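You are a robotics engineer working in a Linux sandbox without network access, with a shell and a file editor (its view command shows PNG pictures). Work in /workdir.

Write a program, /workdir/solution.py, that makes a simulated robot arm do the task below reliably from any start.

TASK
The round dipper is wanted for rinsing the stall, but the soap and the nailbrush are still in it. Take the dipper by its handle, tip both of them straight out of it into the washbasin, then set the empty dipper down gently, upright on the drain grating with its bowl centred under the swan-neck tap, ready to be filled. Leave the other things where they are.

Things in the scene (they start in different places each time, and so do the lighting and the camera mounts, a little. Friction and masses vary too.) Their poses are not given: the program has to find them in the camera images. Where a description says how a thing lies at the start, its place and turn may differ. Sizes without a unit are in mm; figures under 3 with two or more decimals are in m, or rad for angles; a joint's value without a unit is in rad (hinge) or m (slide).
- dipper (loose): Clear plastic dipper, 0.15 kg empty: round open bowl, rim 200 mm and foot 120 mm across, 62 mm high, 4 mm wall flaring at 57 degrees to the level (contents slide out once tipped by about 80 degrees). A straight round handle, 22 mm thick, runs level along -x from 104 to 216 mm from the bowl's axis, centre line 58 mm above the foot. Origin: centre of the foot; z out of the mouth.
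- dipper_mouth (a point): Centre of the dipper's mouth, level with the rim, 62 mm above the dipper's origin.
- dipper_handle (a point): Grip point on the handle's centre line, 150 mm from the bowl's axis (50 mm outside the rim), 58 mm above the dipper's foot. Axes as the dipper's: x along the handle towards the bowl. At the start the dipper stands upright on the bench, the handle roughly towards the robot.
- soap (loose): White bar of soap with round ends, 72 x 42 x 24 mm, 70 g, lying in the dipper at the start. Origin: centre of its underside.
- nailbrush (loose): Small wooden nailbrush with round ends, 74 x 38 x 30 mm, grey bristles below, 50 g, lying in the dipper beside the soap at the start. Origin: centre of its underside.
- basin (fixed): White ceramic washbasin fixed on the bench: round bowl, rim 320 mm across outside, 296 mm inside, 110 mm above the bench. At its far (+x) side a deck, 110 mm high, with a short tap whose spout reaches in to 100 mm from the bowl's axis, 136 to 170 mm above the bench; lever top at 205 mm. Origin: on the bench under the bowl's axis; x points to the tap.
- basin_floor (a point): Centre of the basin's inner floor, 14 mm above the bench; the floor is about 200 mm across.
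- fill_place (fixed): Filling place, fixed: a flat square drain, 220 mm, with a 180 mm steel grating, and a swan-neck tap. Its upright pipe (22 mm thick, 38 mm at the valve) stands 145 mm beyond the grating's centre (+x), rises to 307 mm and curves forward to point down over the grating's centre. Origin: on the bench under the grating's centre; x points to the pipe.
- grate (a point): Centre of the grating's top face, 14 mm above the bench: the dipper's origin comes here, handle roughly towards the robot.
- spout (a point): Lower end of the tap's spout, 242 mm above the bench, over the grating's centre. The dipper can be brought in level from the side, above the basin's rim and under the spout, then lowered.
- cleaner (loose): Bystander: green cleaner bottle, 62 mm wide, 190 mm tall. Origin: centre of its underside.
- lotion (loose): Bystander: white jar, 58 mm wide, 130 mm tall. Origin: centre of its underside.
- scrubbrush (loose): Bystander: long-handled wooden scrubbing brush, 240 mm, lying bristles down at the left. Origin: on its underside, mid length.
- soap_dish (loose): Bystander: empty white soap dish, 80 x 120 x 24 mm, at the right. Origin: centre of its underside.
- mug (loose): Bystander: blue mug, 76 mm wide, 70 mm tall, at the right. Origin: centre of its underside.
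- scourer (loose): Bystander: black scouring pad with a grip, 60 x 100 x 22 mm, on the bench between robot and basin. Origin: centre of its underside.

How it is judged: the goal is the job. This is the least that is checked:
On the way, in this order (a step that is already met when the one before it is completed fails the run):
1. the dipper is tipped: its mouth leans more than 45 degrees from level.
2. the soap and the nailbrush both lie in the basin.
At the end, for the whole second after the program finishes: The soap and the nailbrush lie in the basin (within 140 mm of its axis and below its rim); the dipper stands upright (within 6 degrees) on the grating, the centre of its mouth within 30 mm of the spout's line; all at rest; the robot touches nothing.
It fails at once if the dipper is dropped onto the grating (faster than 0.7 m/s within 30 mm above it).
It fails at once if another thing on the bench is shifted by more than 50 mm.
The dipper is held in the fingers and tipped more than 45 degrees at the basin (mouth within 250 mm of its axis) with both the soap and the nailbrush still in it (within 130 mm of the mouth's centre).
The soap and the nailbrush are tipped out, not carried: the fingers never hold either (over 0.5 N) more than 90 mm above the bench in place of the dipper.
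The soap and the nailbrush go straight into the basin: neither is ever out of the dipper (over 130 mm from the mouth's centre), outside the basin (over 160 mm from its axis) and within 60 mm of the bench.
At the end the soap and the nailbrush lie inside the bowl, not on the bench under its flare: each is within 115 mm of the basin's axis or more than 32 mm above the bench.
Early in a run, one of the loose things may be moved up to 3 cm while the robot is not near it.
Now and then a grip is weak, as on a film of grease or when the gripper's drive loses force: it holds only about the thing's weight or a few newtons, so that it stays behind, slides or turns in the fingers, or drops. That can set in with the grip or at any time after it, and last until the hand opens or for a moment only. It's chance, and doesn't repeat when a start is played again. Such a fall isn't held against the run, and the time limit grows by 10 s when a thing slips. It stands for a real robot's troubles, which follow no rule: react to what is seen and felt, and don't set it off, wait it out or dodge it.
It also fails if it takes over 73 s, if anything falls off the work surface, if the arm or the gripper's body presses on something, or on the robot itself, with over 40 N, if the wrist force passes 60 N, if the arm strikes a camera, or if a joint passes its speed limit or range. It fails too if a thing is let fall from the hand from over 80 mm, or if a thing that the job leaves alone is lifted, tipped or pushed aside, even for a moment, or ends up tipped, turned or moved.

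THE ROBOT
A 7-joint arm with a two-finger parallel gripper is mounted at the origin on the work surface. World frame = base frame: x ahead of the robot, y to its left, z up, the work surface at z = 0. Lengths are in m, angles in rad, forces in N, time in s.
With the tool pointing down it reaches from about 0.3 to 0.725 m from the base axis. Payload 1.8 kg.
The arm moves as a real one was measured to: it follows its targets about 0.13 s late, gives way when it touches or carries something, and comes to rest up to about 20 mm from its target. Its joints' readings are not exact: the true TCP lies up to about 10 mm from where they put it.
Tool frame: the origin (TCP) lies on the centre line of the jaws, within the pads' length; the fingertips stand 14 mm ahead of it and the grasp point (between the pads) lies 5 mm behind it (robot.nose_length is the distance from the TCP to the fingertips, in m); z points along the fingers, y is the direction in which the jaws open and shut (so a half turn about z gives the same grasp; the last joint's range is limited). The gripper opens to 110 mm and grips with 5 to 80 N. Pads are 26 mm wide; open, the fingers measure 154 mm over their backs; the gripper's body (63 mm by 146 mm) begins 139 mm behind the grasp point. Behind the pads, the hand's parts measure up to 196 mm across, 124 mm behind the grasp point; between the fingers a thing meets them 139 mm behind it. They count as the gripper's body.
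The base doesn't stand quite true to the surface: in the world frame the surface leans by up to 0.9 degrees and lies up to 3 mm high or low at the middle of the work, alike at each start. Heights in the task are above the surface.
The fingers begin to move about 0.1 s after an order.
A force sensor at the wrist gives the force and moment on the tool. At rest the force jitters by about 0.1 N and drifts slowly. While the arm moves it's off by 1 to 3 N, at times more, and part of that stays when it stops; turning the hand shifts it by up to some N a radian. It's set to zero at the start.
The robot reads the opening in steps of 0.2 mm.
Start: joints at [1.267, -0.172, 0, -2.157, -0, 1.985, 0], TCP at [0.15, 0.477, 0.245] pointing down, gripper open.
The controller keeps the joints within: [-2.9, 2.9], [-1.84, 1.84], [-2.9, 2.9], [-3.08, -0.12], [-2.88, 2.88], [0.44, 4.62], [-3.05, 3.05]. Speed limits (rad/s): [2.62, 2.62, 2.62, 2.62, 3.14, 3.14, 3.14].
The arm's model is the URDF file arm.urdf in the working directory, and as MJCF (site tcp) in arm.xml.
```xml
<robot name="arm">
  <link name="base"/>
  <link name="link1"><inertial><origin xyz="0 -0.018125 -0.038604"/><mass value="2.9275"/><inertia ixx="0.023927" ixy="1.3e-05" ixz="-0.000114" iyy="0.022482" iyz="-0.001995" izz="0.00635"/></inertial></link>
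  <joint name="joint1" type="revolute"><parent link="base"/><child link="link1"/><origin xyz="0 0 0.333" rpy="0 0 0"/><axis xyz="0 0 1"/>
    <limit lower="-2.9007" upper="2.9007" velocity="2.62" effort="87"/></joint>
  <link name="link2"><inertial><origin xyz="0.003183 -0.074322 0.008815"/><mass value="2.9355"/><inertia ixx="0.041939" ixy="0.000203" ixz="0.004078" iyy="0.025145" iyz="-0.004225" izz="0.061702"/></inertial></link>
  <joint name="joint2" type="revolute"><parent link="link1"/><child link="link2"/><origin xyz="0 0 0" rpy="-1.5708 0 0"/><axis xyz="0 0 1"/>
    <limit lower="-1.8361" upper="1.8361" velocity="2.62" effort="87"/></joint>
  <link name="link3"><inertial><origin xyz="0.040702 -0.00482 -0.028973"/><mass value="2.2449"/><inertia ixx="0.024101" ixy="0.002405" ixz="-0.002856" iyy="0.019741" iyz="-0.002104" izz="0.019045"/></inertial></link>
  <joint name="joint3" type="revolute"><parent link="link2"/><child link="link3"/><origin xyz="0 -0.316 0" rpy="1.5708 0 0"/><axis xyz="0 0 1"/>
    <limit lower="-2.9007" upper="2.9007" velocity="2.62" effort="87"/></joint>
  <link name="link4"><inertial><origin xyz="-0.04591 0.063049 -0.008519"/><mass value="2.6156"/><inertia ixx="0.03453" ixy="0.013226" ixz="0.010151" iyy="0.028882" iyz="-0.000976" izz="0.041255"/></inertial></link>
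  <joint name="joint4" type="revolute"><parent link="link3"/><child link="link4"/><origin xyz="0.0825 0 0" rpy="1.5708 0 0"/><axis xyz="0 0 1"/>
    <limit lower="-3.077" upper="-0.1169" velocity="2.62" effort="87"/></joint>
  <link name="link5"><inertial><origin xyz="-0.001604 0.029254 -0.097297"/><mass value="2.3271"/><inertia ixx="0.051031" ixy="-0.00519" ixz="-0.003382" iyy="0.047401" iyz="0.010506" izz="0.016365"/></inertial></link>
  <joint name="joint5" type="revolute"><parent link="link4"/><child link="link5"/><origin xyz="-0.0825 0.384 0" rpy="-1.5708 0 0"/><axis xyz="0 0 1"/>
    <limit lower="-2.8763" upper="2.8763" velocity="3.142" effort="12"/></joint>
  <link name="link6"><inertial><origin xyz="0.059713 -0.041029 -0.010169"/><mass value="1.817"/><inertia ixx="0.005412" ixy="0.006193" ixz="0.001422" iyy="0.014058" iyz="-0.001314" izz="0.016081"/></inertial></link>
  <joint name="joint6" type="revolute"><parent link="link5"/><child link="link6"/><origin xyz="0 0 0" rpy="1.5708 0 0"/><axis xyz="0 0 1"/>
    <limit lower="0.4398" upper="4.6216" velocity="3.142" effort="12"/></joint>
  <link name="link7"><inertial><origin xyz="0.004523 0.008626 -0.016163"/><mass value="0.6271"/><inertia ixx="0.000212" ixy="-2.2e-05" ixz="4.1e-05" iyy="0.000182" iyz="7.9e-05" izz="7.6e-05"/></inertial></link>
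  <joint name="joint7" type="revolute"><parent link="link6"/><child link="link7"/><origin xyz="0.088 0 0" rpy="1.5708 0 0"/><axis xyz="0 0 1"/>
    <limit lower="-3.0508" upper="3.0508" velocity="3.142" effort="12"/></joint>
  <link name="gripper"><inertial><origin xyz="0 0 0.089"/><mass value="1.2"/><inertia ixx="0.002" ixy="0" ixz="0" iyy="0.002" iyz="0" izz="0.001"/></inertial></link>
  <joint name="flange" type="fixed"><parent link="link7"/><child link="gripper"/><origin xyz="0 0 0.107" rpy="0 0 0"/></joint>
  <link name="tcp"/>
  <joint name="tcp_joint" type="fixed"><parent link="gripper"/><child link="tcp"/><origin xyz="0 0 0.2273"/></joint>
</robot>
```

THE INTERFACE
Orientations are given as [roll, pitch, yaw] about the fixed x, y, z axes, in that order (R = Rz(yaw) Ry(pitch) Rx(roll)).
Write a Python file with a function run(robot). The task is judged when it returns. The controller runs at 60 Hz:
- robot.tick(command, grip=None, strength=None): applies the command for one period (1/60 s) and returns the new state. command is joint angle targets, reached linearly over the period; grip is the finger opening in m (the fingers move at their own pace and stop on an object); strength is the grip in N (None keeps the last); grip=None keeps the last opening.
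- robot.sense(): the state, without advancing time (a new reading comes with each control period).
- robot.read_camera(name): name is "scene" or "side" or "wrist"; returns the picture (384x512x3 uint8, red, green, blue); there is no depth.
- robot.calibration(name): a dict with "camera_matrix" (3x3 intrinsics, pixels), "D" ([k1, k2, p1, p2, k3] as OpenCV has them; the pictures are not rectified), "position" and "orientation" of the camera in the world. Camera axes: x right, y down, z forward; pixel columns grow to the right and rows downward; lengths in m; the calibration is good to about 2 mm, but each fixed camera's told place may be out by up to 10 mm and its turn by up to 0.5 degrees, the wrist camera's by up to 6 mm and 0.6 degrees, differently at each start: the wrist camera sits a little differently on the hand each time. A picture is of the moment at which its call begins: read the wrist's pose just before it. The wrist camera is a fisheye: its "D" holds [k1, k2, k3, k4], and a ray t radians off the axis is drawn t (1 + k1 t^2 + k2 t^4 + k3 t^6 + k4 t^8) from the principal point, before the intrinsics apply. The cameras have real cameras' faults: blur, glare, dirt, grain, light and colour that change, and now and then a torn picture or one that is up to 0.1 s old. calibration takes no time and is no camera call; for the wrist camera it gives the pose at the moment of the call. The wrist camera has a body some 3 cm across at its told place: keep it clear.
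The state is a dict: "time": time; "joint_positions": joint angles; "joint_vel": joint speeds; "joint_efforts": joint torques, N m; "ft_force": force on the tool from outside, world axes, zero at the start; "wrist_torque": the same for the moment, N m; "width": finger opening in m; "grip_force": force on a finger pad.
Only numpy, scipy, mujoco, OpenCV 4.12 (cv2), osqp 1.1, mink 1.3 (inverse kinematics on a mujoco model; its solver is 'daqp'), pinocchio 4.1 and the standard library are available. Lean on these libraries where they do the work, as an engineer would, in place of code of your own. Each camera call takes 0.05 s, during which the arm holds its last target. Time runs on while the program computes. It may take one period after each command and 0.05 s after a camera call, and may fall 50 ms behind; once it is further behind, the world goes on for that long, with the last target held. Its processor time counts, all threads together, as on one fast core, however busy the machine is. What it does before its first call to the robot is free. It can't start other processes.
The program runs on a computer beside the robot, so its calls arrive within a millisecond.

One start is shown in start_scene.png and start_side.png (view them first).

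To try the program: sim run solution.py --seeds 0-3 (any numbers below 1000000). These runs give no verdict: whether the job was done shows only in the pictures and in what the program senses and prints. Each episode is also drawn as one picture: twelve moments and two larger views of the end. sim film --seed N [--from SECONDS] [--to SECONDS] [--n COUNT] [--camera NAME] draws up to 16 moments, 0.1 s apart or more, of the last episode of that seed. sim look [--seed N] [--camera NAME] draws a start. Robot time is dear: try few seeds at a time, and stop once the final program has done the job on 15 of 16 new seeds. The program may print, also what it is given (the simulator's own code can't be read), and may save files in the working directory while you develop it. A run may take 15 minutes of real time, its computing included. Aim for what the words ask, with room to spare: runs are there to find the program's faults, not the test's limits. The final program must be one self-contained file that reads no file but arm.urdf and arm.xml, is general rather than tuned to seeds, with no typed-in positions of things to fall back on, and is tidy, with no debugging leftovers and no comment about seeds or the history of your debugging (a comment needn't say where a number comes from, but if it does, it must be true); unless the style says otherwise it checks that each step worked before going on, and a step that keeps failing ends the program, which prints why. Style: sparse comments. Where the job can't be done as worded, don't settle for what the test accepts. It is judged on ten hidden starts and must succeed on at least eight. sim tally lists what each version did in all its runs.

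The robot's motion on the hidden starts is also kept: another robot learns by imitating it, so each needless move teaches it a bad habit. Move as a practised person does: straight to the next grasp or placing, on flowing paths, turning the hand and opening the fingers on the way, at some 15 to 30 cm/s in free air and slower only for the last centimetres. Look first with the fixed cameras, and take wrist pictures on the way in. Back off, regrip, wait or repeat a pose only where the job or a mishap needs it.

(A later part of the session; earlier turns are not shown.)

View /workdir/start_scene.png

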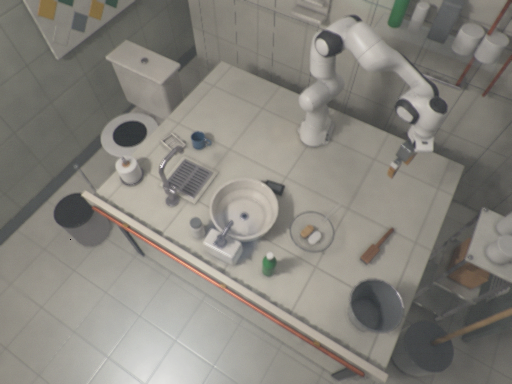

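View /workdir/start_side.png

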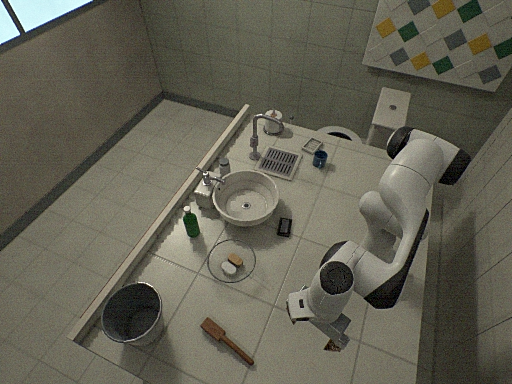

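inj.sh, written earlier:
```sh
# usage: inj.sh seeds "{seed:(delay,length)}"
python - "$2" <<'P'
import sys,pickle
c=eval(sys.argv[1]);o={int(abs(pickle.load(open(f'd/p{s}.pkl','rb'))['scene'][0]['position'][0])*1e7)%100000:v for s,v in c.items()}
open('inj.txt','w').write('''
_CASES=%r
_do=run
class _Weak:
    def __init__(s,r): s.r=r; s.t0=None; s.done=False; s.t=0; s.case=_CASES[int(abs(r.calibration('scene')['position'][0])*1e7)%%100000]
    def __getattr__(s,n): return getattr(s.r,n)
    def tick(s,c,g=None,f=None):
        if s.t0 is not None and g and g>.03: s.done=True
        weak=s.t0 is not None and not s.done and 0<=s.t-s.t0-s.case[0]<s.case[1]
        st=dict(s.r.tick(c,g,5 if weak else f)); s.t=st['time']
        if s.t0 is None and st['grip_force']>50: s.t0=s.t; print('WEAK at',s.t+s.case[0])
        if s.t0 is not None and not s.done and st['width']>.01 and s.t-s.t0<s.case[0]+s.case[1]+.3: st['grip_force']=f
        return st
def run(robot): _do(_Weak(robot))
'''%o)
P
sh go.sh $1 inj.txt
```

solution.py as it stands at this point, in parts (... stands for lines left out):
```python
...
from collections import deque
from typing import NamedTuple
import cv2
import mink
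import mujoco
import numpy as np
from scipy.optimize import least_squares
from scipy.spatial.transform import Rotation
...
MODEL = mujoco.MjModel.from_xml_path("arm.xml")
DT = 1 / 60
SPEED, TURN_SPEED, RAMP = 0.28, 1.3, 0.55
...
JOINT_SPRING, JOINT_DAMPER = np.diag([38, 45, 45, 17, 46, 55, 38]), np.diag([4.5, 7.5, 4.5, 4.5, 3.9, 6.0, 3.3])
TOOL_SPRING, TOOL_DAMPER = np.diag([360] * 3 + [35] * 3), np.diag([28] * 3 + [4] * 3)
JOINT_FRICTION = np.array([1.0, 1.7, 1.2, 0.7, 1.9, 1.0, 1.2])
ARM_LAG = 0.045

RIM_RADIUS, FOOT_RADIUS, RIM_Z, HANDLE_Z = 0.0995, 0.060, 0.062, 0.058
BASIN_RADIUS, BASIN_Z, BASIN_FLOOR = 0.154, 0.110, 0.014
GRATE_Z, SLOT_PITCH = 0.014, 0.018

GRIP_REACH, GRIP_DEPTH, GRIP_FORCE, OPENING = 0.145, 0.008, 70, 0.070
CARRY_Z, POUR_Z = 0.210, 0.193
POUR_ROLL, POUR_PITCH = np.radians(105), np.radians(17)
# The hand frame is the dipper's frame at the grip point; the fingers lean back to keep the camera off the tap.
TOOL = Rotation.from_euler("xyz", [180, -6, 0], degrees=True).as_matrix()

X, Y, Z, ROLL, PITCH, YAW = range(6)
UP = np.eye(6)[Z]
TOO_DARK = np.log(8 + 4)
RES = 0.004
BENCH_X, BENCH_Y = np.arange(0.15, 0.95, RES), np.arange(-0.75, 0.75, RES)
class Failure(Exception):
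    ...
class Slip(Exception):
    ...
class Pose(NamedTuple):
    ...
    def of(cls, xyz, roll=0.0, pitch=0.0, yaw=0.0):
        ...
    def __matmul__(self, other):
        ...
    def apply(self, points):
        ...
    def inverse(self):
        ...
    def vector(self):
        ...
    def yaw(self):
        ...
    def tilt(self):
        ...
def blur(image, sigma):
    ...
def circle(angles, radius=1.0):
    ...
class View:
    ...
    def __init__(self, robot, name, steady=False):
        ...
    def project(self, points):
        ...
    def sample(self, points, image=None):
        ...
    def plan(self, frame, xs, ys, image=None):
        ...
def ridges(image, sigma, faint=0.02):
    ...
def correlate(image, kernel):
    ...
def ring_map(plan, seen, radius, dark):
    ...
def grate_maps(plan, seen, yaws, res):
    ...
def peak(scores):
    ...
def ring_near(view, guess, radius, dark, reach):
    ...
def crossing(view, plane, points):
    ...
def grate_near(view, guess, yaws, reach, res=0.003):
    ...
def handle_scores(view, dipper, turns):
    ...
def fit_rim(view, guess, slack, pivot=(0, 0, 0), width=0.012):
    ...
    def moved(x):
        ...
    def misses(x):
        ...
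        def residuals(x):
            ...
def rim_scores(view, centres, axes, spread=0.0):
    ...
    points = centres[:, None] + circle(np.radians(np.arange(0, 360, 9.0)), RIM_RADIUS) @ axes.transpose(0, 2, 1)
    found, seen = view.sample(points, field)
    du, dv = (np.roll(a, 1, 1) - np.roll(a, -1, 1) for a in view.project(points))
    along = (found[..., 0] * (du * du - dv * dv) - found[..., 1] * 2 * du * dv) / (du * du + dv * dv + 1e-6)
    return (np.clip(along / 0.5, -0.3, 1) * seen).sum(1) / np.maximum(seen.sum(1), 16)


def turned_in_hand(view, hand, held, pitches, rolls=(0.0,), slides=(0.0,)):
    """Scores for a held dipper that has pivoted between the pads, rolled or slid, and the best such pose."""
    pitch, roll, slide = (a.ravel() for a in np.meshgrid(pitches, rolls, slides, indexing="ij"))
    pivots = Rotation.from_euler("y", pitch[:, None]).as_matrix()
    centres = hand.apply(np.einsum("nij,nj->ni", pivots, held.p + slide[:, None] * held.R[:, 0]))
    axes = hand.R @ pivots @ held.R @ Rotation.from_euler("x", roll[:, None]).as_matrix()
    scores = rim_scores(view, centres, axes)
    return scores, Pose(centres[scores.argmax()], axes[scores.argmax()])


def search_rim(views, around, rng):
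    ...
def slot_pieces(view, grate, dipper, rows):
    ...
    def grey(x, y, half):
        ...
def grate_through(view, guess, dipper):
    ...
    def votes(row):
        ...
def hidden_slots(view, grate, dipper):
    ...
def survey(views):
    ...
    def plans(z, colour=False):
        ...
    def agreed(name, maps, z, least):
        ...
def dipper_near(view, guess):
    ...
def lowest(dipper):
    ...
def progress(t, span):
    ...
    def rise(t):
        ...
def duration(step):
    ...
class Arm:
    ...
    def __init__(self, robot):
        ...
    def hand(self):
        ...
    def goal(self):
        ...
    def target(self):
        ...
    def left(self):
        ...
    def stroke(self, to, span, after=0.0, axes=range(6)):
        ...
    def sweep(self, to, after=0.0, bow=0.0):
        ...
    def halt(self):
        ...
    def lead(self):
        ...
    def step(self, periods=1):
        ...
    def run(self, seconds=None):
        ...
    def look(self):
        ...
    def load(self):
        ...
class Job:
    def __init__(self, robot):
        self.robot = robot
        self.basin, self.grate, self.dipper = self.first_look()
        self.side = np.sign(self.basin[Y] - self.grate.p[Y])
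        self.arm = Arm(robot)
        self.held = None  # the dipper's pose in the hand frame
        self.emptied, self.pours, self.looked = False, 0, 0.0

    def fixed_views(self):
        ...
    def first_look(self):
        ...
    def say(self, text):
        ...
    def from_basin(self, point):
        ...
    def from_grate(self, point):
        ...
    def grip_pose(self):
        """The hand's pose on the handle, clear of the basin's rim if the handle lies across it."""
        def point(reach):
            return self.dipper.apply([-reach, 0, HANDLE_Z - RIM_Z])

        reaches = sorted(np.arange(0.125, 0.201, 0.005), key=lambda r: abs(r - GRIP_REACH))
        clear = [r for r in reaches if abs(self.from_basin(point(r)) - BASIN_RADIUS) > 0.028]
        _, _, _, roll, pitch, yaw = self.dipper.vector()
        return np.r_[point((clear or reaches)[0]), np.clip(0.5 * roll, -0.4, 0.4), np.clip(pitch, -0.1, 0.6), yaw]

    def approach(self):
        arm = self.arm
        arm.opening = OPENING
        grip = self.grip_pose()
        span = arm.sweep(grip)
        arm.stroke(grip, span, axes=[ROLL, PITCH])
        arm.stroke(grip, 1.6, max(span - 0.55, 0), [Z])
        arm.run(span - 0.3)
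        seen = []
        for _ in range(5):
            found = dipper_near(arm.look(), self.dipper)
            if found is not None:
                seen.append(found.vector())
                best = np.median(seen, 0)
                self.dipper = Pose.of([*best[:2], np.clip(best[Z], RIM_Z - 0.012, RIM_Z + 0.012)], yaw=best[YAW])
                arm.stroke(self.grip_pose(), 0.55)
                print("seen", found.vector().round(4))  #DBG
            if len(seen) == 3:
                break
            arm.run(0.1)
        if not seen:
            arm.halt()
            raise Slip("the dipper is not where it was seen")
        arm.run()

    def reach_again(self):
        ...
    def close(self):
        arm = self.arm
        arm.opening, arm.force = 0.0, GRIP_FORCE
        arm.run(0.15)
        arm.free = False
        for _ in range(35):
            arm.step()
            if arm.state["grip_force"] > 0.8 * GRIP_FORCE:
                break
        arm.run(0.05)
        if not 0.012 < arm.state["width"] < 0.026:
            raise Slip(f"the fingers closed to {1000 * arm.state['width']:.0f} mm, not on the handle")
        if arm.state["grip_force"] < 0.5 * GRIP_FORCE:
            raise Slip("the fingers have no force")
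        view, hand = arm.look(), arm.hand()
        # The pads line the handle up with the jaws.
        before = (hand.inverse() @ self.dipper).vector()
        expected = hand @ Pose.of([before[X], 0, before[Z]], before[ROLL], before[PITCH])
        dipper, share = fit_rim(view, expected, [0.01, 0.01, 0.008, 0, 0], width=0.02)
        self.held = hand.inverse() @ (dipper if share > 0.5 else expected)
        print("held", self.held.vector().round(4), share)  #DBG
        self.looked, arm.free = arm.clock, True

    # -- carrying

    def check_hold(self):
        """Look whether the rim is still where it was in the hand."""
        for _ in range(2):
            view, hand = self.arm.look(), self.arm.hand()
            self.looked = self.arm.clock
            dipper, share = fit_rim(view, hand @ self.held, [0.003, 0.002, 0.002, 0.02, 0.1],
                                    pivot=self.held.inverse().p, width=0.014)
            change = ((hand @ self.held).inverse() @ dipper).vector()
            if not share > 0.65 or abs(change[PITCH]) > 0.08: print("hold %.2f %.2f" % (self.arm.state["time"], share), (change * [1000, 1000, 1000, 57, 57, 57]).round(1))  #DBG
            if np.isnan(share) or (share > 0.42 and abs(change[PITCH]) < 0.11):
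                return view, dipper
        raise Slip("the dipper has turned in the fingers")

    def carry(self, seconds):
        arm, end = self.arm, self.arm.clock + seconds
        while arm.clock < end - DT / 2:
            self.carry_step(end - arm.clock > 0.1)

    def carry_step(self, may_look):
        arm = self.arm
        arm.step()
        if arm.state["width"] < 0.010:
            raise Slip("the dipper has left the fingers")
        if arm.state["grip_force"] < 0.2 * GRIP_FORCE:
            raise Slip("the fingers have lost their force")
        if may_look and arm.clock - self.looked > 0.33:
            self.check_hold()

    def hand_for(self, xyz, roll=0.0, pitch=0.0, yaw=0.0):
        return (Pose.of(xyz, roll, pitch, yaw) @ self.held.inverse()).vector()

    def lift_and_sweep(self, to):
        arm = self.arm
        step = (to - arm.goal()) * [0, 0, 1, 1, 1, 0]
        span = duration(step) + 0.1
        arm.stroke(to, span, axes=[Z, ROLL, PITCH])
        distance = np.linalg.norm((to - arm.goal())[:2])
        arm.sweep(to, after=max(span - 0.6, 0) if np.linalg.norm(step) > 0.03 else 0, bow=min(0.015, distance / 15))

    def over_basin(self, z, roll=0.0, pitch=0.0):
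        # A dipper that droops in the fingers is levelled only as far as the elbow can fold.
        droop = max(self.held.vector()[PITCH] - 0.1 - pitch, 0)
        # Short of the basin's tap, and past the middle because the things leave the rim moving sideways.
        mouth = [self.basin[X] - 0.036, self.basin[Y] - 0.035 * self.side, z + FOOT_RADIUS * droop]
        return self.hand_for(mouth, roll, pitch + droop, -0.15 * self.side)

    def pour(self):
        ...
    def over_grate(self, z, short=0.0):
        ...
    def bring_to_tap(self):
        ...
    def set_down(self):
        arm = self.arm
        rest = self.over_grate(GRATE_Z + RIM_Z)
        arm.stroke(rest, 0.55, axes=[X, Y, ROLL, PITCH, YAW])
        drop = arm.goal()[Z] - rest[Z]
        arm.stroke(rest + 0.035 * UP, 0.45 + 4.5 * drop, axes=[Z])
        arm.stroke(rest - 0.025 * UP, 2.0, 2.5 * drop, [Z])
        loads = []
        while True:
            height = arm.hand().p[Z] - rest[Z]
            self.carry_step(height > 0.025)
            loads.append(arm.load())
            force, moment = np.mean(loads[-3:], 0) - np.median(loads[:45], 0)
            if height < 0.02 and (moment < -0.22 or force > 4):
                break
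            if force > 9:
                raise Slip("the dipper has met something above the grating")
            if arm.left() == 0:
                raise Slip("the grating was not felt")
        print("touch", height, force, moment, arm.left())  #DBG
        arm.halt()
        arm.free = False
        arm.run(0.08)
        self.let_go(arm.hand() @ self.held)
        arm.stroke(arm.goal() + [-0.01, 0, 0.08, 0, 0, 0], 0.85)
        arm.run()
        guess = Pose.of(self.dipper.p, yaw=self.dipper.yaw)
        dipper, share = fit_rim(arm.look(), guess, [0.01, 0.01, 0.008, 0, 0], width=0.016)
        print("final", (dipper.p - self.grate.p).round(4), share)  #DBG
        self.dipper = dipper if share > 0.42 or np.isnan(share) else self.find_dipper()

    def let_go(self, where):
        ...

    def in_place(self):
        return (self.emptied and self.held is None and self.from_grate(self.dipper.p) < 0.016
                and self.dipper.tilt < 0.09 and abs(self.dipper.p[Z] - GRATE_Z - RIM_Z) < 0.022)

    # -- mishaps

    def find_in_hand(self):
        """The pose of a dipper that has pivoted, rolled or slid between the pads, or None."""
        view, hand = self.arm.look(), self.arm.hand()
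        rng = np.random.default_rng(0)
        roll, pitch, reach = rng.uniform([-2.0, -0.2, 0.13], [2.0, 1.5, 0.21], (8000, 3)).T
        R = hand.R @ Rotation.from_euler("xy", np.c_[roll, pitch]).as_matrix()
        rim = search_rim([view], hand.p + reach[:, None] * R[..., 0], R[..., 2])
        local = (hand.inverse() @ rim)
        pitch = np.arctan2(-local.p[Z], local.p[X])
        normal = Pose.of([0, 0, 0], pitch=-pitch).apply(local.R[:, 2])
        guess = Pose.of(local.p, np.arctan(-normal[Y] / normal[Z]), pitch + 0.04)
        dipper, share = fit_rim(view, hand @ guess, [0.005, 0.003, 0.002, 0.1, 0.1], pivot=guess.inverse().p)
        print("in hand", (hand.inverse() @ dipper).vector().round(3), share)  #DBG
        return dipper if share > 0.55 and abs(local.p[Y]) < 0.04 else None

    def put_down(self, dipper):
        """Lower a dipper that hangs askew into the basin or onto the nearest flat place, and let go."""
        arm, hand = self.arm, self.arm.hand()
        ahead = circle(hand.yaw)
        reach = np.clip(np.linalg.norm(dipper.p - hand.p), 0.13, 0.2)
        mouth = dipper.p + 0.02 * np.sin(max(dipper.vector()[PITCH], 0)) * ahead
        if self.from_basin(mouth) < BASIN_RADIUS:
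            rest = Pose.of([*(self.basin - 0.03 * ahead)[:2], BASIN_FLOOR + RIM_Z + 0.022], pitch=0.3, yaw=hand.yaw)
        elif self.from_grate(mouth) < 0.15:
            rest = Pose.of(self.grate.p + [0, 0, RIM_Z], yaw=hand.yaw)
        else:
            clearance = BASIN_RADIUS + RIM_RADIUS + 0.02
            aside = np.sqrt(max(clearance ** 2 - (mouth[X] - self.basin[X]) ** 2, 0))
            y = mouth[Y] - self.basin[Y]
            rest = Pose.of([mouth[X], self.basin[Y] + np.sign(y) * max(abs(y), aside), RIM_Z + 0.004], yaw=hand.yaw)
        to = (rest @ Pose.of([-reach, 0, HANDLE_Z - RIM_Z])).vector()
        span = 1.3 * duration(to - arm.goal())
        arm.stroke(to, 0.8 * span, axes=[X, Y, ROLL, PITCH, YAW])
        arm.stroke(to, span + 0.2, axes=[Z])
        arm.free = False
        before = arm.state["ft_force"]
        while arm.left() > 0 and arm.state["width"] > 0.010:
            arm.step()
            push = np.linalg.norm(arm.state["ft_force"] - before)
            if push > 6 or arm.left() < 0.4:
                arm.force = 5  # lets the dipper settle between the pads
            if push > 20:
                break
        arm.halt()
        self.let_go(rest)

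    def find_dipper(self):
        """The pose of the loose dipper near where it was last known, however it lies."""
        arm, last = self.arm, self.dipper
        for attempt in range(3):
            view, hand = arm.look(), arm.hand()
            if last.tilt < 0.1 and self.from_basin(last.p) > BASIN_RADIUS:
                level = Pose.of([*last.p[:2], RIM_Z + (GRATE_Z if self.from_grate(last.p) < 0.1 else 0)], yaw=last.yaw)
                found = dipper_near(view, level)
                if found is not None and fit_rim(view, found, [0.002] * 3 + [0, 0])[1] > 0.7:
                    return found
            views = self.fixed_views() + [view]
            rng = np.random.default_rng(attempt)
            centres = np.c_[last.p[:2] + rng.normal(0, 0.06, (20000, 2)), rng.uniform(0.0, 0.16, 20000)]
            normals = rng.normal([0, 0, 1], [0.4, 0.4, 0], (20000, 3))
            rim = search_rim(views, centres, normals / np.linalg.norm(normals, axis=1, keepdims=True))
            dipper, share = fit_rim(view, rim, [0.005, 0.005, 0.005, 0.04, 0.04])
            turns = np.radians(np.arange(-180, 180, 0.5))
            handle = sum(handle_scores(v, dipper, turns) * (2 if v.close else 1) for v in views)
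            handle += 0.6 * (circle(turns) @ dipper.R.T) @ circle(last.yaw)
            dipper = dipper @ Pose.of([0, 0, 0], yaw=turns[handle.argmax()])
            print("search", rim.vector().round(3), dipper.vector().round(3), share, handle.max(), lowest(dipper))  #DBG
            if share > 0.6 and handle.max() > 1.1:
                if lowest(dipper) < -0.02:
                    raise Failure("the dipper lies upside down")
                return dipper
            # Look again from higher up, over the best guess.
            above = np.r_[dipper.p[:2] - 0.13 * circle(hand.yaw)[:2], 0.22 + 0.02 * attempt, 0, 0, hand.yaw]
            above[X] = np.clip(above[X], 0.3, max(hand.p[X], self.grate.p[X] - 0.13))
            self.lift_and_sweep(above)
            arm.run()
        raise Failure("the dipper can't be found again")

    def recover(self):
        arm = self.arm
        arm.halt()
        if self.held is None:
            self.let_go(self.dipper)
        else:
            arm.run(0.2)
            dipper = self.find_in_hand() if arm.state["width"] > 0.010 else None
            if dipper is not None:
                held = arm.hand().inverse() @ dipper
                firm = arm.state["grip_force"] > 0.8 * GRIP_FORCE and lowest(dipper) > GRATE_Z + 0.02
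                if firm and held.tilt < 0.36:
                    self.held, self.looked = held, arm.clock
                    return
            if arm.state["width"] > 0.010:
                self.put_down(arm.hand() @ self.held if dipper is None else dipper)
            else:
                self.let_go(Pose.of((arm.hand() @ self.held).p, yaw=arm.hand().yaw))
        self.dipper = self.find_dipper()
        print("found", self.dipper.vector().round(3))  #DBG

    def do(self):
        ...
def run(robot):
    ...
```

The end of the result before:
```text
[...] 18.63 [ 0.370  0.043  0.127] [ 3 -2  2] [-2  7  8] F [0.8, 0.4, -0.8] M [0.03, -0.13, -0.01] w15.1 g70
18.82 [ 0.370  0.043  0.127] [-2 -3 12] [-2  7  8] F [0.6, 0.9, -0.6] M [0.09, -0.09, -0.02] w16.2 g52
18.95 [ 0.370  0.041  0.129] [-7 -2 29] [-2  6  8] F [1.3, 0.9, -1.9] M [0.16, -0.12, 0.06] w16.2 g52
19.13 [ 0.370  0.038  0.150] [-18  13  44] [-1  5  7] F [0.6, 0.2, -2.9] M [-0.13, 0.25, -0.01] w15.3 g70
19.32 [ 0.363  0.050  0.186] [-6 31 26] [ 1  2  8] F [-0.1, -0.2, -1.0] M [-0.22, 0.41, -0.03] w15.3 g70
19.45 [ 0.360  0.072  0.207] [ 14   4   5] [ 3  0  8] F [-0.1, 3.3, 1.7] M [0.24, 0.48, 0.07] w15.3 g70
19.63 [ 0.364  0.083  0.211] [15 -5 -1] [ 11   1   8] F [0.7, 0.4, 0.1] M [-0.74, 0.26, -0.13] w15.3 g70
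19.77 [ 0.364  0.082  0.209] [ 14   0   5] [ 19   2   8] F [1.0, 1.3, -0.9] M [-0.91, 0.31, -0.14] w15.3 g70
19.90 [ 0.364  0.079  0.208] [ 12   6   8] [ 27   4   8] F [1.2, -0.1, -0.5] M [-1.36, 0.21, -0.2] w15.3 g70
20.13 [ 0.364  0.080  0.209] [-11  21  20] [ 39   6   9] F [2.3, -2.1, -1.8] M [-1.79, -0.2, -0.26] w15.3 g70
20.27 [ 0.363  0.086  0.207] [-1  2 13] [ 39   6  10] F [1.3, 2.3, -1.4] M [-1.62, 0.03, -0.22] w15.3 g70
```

```bash
cd /workdir; python - <<'E'
s=open('solution.py').read()
def rep(a,b,new):
    global s
    i=s.index(a);j=s.index(b,i) if b else len(s);s=s[:i]+new+s[j:]
s=s.replace('''    return scores, Pose(centres[scores.argmax()], axes[scores.argmax()])''','''    return scores.reshape(len(pitches), len(rolls), -1), Pose(centres[scores.argmax()], axes[scores.argmax()])''')
s=s.replace("pitches, rolls=(0.0,), slides=(0.0,))","pitches, rolls, slides)")
rep("    def check_hold","    def carry(",'''    def check_hold(self):
        """Look whether the rim is still where it was in the hand. Returns the picture and the dipper's pose."""
        pitches = np.radians(np.arange(-14, 70, 2))
        for _ in range(2):
            view, hand = self.arm.look(), self.arm.hand()
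            self.looked = self.arm.clock
            scores, _ = turned_in_hand(view, hand, self.held, pitches, np.radians(np.arange(-18, 19, 6)), [0.0])
            unmoved = scores[abs(pitches - 0.02) < 0.11, 2:-2].max()
            if unmoved < 0.6 or scores.max() > unmoved + 0.06: print("hold %.2f %.2f %.2f" % (self.arm.state["time"], unmoved, scores.max()), peak(scores)[0] * 2 - 14, peak(scores)[1] * 6 - 18)  #DBG
            if scores.max() > max(unmoved + 0.14, 0.45):
                break
            if unmoved > 0.42 or np.median(view.grey[:len(view.grey) // 2]) < TOO_DARK:
                return view, hand @ self.held
        raise Slip("the dipper has turned in the fingers")

''')
rep("    def carry_step","    def hand_for",'''    def carry_step(self, may_look):
        arm = self.arm
        arm.step()
        if arm.state["width"] < SHUT:
            raise Slip("the dipper has left the fingers")
        if arm.state["grip_force"] < 0.2 * GRIP_FORCE:
            raise Slip("the fingers have lost their force")
        self.moments.append(arm.load()[1])
        lighter = np.mean(list(self.moments)[-2:]) < np.median(self.moments) - 0.22
        if may_look and arm.clock - self.looked > (0.06 if lighter else 0.27):
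            self.check_hold()

''')
s=s.replace("        self.emptied, self.pours, self.looked = False, 0, 0.0\n","        self.emptied, self.pours = False, 0\n        self.looked, self.moments = 0.0, deque(maxlen=12)\n")
s=s.replace('arm.state["width"] > 0.010','arm.state["width"] > SHUT').replace('0.012 < arm.state["width"] < 0.026','SHUT < arm.state["width"] < 0.026')
s=s.replace("GRIP_REACH, GRIP_DEPTH, GRIP_FORCE, OPENING = 0.145, 0.008, 70, 0.070","GRIP_REACH, GRIP_DEPTH, GRIP_FORCE = 0.145, 0.006, 70\nOPENING, SHUT = 0.070, 0.006")
rep("    def lift_and_sweep","    def over_basin",'''    def lift_and_sweep(self, to):
        arm = self.arm
        step = (to - arm.goal()) * [0, 0, 1, 1, 1, 0]
        span = duration(step) + 0.1
        overlap = 0.3 if self.from_basin(arm.hand().apply([GRIP_REACH, 0, 0])) < BASIN_RADIUS else 0.55
        arm.stroke(to, span, axes=[Z, ROLL, PITCH])
        distance = np.linalg.norm((to - arm.goal())[:2])
        arm.sweep(to, after=span - overlap if np.linalg.norm(step) > 0.03 else 0, bow=min(0.015, distance / 15))

''')
rep("    def find_in_hand","        to = (rest @",'''    def find_in_hand(self):
        """The pose of a dipper that has pivoted, rolled or slid between the pads, or None."""
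        view, hand = self.arm.look(), self.arm.hand()
        scores, guess = turned_in_hand(view, hand, self.held, np.radians(np.arange(-20, 68, 2.5)),
                                       np.radians(np.arange(-108, 109, 6)), np.arange(-0.005, 0.05, 0.005))
        dipper, share = fit_rim(view, guess, [0.003, 0.005, 0.002, 0.08, 0.08], pivot=guess.inverse().apply(hand.p))
        print("in hand", (hand.inverse() @ guess).vector().round(3), (hand.inverse() @ dipper).vector().round(3), scores.max(), share)  #DBG
        return dipper if share > 0.65 else guess if scores.max() > 0.45 else None

    def put_down(self, dipper):
        """Lower a dipper that hangs askew into the basin, or onto the grating or its old place, and let go."""
        arm, hand = self.arm, self.arm.hand()
        reach = np.clip(np.linalg.norm(dipper.p - hand.p), 0.13, 0.2)
        if self.from_basin(dipper.p) < BASIN_RADIUS:
            mouth = self.basin - 0.03 * circle(hand.yaw)
            rest = Pose.of([*mouth[:2], BASIN_FLOOR + RIM_Z + 0.022], pitch=0.3, yaw=hand.yaw)
        elif self.side * (dipper.p[Y] - self.basin[Y]) < 0:
            rest = Pose.of(self.grate.p + [0, 0, RIM_Z], yaw=hand.yaw)
        else:
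            rest = self.home
''')
s=s.replace("        self.arm = Arm(robot)\n","        self.home = self.dipper\n        self.arm = Arm(robot)\n")
s=s.replace('''            raise Slip("the dipper is not where it was seen")
''','''            raise Slip("the dipper is not where it was seen")
        self.home = self.dipper
''')
rep("            rng = np.random.default_rng(attempt)","            dipper, share = fit_rim(view, rim","            rim = search_rim(views, last.p, np.random.default_rng(attempt))\n")
s=s.replace("self.put_down(arm.hand() @ self.held if dipper is None else dipper)","self.put_down(dipper or arm.hand() @ Pose.of([0, 0, 0], pitch=0.8) @ self.held)")
s=s.replace("if height < 0.02 and (moment","if height < 0.03 and (moment").replace("self.carry_step(height > 0.025)","self.carry_step(height > 0.03)")
rep("        _, _, _, roll, pitch, yaw = self.dipper.vector()","    def approach",'''        grip = point((clear or reaches)[0])
        _, _, _, roll, pitch, yaw = self.dipper.vector()
        if self.from_basin(self.dipper.p) < 0.1:
            # The handle can't lie lower than on the rim.
            beyond = self.from_basin(grip) - BASIN_RADIUS
            grip[Z] = max(grip[Z], BASIN_Z + 0.011 + self.home.p[Z] - RIM_Z + beyond * np.tan(pitch))
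        return np.r_[grip, np.clip(0.5 * roll, -0.4, 0.4), np.clip(pitch, -0.1, 0.6), yaw]

''')
open('solution.py','w').write(s)
E
sed -i 's/-.206+.008/-.206+.006/' tg.py
sh inj.sh 12-16 "{12:(0,99),13:(.8,99),14:(1.6,99),15:(3.6,99),16:(8.2,99)}"
```

```text
seed 12: ran (20.74 s, 0.23 s of it while the program computed)
  peaks (forces smoothed over 0.04 s; joint_speed as a share of its limit): {'wrist_N': 4.94, 'joint_speed': 0.63}
  printed:
    [0.537 0.003 0.11 ] [ 0.549  0.344  0.014  0.     0.    -0.052] [ 0.646 -0.254  0.062  0.     0.    -0.445]
    seen [ 0.6445 -0.2558  0.0748  0.      0.     -0.1047]
    seen [ 0.6442 -0.2558  0.0739  0.      0.     -0.2531]
    seen [ 0.6439 -0.2563  0.0732  0.      0.     -0.1091]
    WEAK at 5.05
    held [ 0.1441 -0.001   0.0002  0.0033 -0.0035  0.    ] 0.9696969696969697
    hold 5.82 0.73 0.85 -2 18
    hold 6.08 0.27 0.56 46 -6
      6.1 s  the dipper has turned in the fingers
    in hand [ 1.440e-01 -1.000e-03 -6.000e-03 -1.882e+00  4.000e-02  0.000e+00] [ 0.14  -0.003 -0.002 -1.872  0.031 -0.03 ] 0.5045141220092774 0.5
    found [ 0.642 -0.256  0.07   0.     0.    -0.1  ]
    held [ 0.1465 -0.0005  0.0029  0.0044 -0.0055 -0.    ] 1.0
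    basin [0.001 0.001 0.   ] 0.31386054
    hold 11.47 0.83 0.90 8 -6
    hold 14.74 0.84 0.90 4 -18
    grate [-0.0011  0.0064  0.    ] 0
    grate [-0.0011  0.0064  0.    ] 0
    grate [-0.0011  0.0064  0.    ] 0
    touch 0.0011071474118711372 4.417425442513373 -0.19829458805879666 0.7516666666667433
    final [0.0061 0.0062 0.0635] 0.5405405405405406
     19.4 s  done: the dipper stands 9 mm from the grating's centre
    saved 41285
seed 13: ran (21.78 s, 0.22 s of it while the program computed)
  peaks (forces smoothed over 0.04 s; joint_speed as a share of its limit): {'wrist_N': 9.46, 'joint_speed': 0.47}
  printed:
    [0.575 0.091 0.11 ] [ 0.561  0.441  0.014  0.     0.    -0.105] [ 0.532 -0.224  0.062  0.     0.     0.026]
    seen [ 0.5421 -0.2348  0.0643  0.      0.      0.    ]
    seen [ 0.5422 -0.2343  0.0675  0.      0.      0.    ]
    seen [ 0.5415 -0.2341  0.0679  0.      0.      0.0087]
    WEAK at 5.7833
    held [ 0.1427 -0.0022  0.0042 -0.0026 -0.0034 -0.    ] 1.0
    hold 6.02 0.13 0.45 50 0
    hold 6.08 0.07 0.52 56 -6
      6.1 s  the dipper has turned in the fingers
    in hand [ 0.08  -0.002 -0.118 -0.003  1.    -0.   ] [ 0.08  -0.001 -0.119 -0.061  0.992  0.   ] 0.7027419567108154 0.7916666666666666
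    found [ 0.531 -0.245  0.067  0.     0.    -0.009]
    held [ 0.1436 -0.0021  0.0054  0.0026 -0.0031 -0.    ] 0.9696969696969697
    basin [ 0.009 -0.003  0.   ] 0.2707097
    hold 14.33 0.85 0.92 -2 -12
    hold 14.68 0.57 0.86 -2 -12
     14.7 s  the dipper has turned in the fingers
    in hand [ 0.145 -0.002  0.031 -0.207 -0.178  0.   ] [ 0.144 -0.007  0.009 -0.001 -0.034 -0.015] 0.7348768009858972 0.9666666666666667
    grate [0.002 0.005 0.   ] 0
    grate [0.002 0.005 0.   ] 0
    grate [0.002 0.005 0.   ] 0
    touch 0.0028675633310366044 4.879973394637943 -0.03597622468907785 0.8016666666667405
    final [0.0022 0.0033 0.0737] 0.5675675675675675
     20.4 s  done: the dipper stands 4 mm from the grating's centre
    saved 6173
seed 14: ran (21.11 s, 0.16 s of it while the program computed)
  peaks (forces smoothed over 0.04 s; joint_speed as a share of its limit): {'wrist_N': 6.2, 'joint_speed': 0.54}
  printed:
    [ 0.577 -0.105  0.11 ] [ 0.523 -0.444  0.014  0.     0.     0.052] [0.536 0.446 0.062 0.    0.    0.   ]
    seen [ 0.5312  0.4441  0.066   0.      0.     -0.0175]
    seen [ 0.5307  0.4453  0.0663  0.      0.     -0.0087]
    seen [ 0.5305  0.4452  0.0655  0.      0.     -0.0044]
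    WEAK at 4.7917000000000005
    held [ 0.1437 -0.0016  0.0018  0.0003 -0.0028 -0.    ] 0.9696969696969697
    hold 4.97 0.11 0.58 42 0
      5.0 s  the dipper has turned in the fingers
    in hand [ 0.073 -0.002 -0.124  0.     1.044  0.   ] [ 0.075 -0.002 -0.126 -0.003  1.016  0.   ] 0.8533951759338378 0.7222222222222222
    found [ 0.517  0.453  0.066  0.     0.    -0.017]
    held [ 1.46e-01  1.00e-04  4.20e-03 -9.00e-04 -5.00e-03 -0.00e+00] 1.0
    basin [-0.003 -0.011  0.   ] 0.2848873
    grate [ 0.002  -0.0031  0.    ] 0
    grate [ 0.002  -0.0031  0.    ] 0
    grate [ 0.002  -0.0031  0.    ] 0
    touch 0.004385600559194597 4.140069096090741 -0.17309962975450222 0.8183333333334062
    final [ 0.0034 -0.0043  0.0686] 0.5675675675675675
     19.8 s  done: the dipper stands 5 mm from the grating's centre
    saved 60216
seed 15: ran (22.12 s, 0.67 s of it while the program computed)
  peaks (forces smoothed over 0.04 s; joint_speed as a share of its limit): {'wrist_N': 6.56, 'joint_speed': 0.41}
  printed:
    [0.575 0.003 0.11 ] [ 0.52  -0.374  0.014  0.     0.    -0.052] [0.534 0.312 0.062 0.    0.    0.131]
    seen [0.5325 0.3157 0.0661 0.     0.     0.1309]
    seen [0.5331 0.3168 0.0665 0.     0.     0.1396]
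    seen [0.5333 0.3173 0.0652 0.     0.     0.144 ]
    WEAK at 7.0167
    held [ 0.1461  0.0023  0.0029  0.0007 -0.0033  0.    ] 1.0
    basin [ 0.005 -0.003  0.   ] 0.28903735
    hold 7.07 0.29 0.64 -4 18
      7.1 s  the dipper has turned in the fingers
    in hand [ 0.171  0.002  0.01   1.257 -0.047  0.   ] [ 0.171  0.005  0.012  1.221 -0.043  0.01 ] 0.5477352142333984 0.56
    search [ 0.551 -0.009  0.085  0.203  0.271  0.   ] [ 0.552 -0.01   0.092  0.122  0.32  -0.186] 0.76 3.1491760186493205 0.013085712583385534
    found [ 0.552 -0.01   0.092  0.122  0.32  -0.186]
    held [ 0.1807 -0.001   0.013   0.065  -0.0016 -0.    ] 0.72
    basin [0.001 0.001 0.   ] 0.29594296
    hold 13.68 0.67 0.78 10 -12
    hold 14.38 0.62 0.68 8 -12
    hold 14.73 0.57 0.68 8 -12
    hold 15.07 0.58 0.65 8 -12
    hold 15.42 0.59 0.68 8 -12
    hold 15.77 0.58 0.68 8 -18
    hold 16.12 0.59 0.71 -6 18
    hold 16.47 0.73 0.79 0 12
    grate [ 0.008 -0.01   0.   ] 0
    grate [ 0.008 -0.007  0.   ] 0
    grate [ 0.011 -0.004  0.   ] 0
    touch 0.0066244461298626545 3.6189978096381235 -0.23899532307547222 0.8183333333334062
    final [ 0.0117 -0.0036  0.0721] 0.76
     20.8 s  done: the dipper stands 12 mm from the grating's centre
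    saved 90557
seed 16: ran (38.3 s, 1.83 s of it while the program computed)
  peaks (forces smoothed over 0.04 s; joint_speed as a share of its limit): {'wrist_N': 7.24, 'joint_speed': 0.49}
  printed:
    [0.651 0.065 0.11 ] [0.589 0.429 0.014 0.    0.    0.052] [ 0.536 -0.37   0.062  0.     0.     0.157]
    seen [ 0.5285 -0.3795  0.0733  0.      0.      0.1396]
    seen [ 0.5287 -0.3791  0.0714  0.      0.      0.1484]
    seen [ 0.5283 -0.3791  0.0714  0.      0.      0.144 ]
    WEAK at 13.7667
    held [ 0.1437  0.0006  0.0046 -0.0015 -0.0023  0.    ] 0.8787878787878788
    basin [-0.007  0.001  0.   ] 0.27722493
    hold 8.43 0.80 0.99 10 -6
      8.4 s  the dipper has turned in the fingers
    in hand [ 0.142  0.001 -0.02  -0.211  0.172  0.   ] [ 0.143  0.001 -0.017 -0.186  0.146  0.005] 0.8659910202026367 0.6944444444444444
    basin [-0.003 -0.003  0.   ] 0.2991435
    hold 9.63 0.78 0.85 -8 12
    hold 9.77 0.70 0.83 -8 12
    hold 10.03 0.78 0.86 -6 0
    hold 10.17 0.78 0.92 -6 0
     10.2 s  the dipper has turned in the fingers
    in hand [ 0.144  0.001  0.002 -0.186  0.015  0.005] [ 0.144 -0.002 -0.002 -0.038  0.041  0.002] 0.953621334499783 0.9393939393939394
    hold 11.48 0.61 0.74 10 -18
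    basin [-0.003  0.001  0.   ] 0.26352823
    hold 12.18 0.67 0.74 -4 12
    hold 13.90 0.13 0.17 10 18
    hold 13.97 0.10 0.19 26 -12
     14.0 s  the dipper has turned in the fingers
    in hand [ 0.157 -0.002  0.025 -0.771 -0.134  0.002] [ 0.152  0.015  0.046 -0.974 -0.246  0.139] 0.5218591690063477 0.5555555555555556
    search [ 0.603  0.076  0.11  -0.42   0.042  0.   ] [ 0.603  0.074  0.111 -0.424  0.268  0.255] 0.9666666666666667 1.5820916119114201 0.028526281771606793
    found [ 0.603  0.074  0.111 -0.424  0.268  0.255]
    held [ 0.1644  0.0102  0.01   -0.2182 -0.0036  0.    ] 0.9629629629629629
    basin [ 0.001 -0.003  0.   ] 0.26363873
    hold 21.02 0.66 0.86 -6 -12
     21.0 s  the dipper has turned in the fingers
    in hand [ 0.163  0.01   0.046 -0.428 -0.222  0.   ] [ 0.16   0.013  0.051 -0.486 -0.255  0.017] 0.7469849586486816 0.8260869565217391
    search [ 0.61   0.079  0.106 -0.385  0.142  0.   ] [ 0.607  0.079  0.103 -0.362  0.308  0.279] 0.9629629629629629 1.479820938529811 0.02017850399456292
    found [ 0.607  0.079  0.103 -0.362  0.308  0.279]
    held [ 0.1665  0.0042  0.0067 -0.187   0.0014 -0.    ] 1.0
    basin [0.001 0.001 0.   ] 0.26651782
    hold 27.36 0.75 0.88 -6 -12
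    hold 27.71 0.46 0.69 -6 -12
     27.7 s  the dipper has turned in the fingers
    in hand [ 0.163  0.004 -0.052  0.127  0.351 -0.   ] [ 0.164  0.003 -0.047  0.154  0.32  -0.005] 0.6400303310818143 0.6060606060606061
    search [ 0.612  0.077  0.107 -0.365  0.087  0.   ] [ 0.61   0.078  0.106 -0.345  0.213  0.292] 0.96 2.099806124592083 0.02595285070305657
    found [ 0.61   0.078  0.106 -0.345  0.213  0.292]
    held [ 0.1626  0.0055  0.0032 -0.1762  0.0045  0.    ] 0.9259259259259259
    basin [0.001 0.001 0.   ] 0.27684808
    hold 34.49 0.79 0.93 -4 -12
    hold 34.84 0.45 0.73 -6 -12
     34.8 s  the dipper has turned in the fingers
    in hand [ 0.162  0.005  0.017 -0.386 -0.083  0.   ] [ 0.162  0.002  0.015 -0.282 -0.06  -0.008] 0.6663667559623718 0.7307692307692307
    hold 36.16 0.71 0.84 6 18
    basin [-0.003 -0.003  0.   ] 0.17494231
    hold 36.59 0.79 0.99 10 6
     36.6 s  the dipper has turned in the fingers
    in hand [ 0.162  0.002 -0.014 -0.179  0.115 -0.008] [ 0.161 -0.    -0.024 -0.174  0.181 -0.02 ] 0.832144021987915 0.6896551724137931
    Stopped: too many tries went wrong.
    saved 39141
seed 12 drawn, picture: /workdir/pics/film_41_12.png
seed 13 drawn, picture: /workdir/pics/film_41_13.png
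seed 14 drawn, picture: /workdir/pics/film_41_14.png
seed 15 drawn, picture: /workdir/pics/film_41_15.png
seed 16 drawn, picture: /workdir/pics/film_41_16.png
5 run
```

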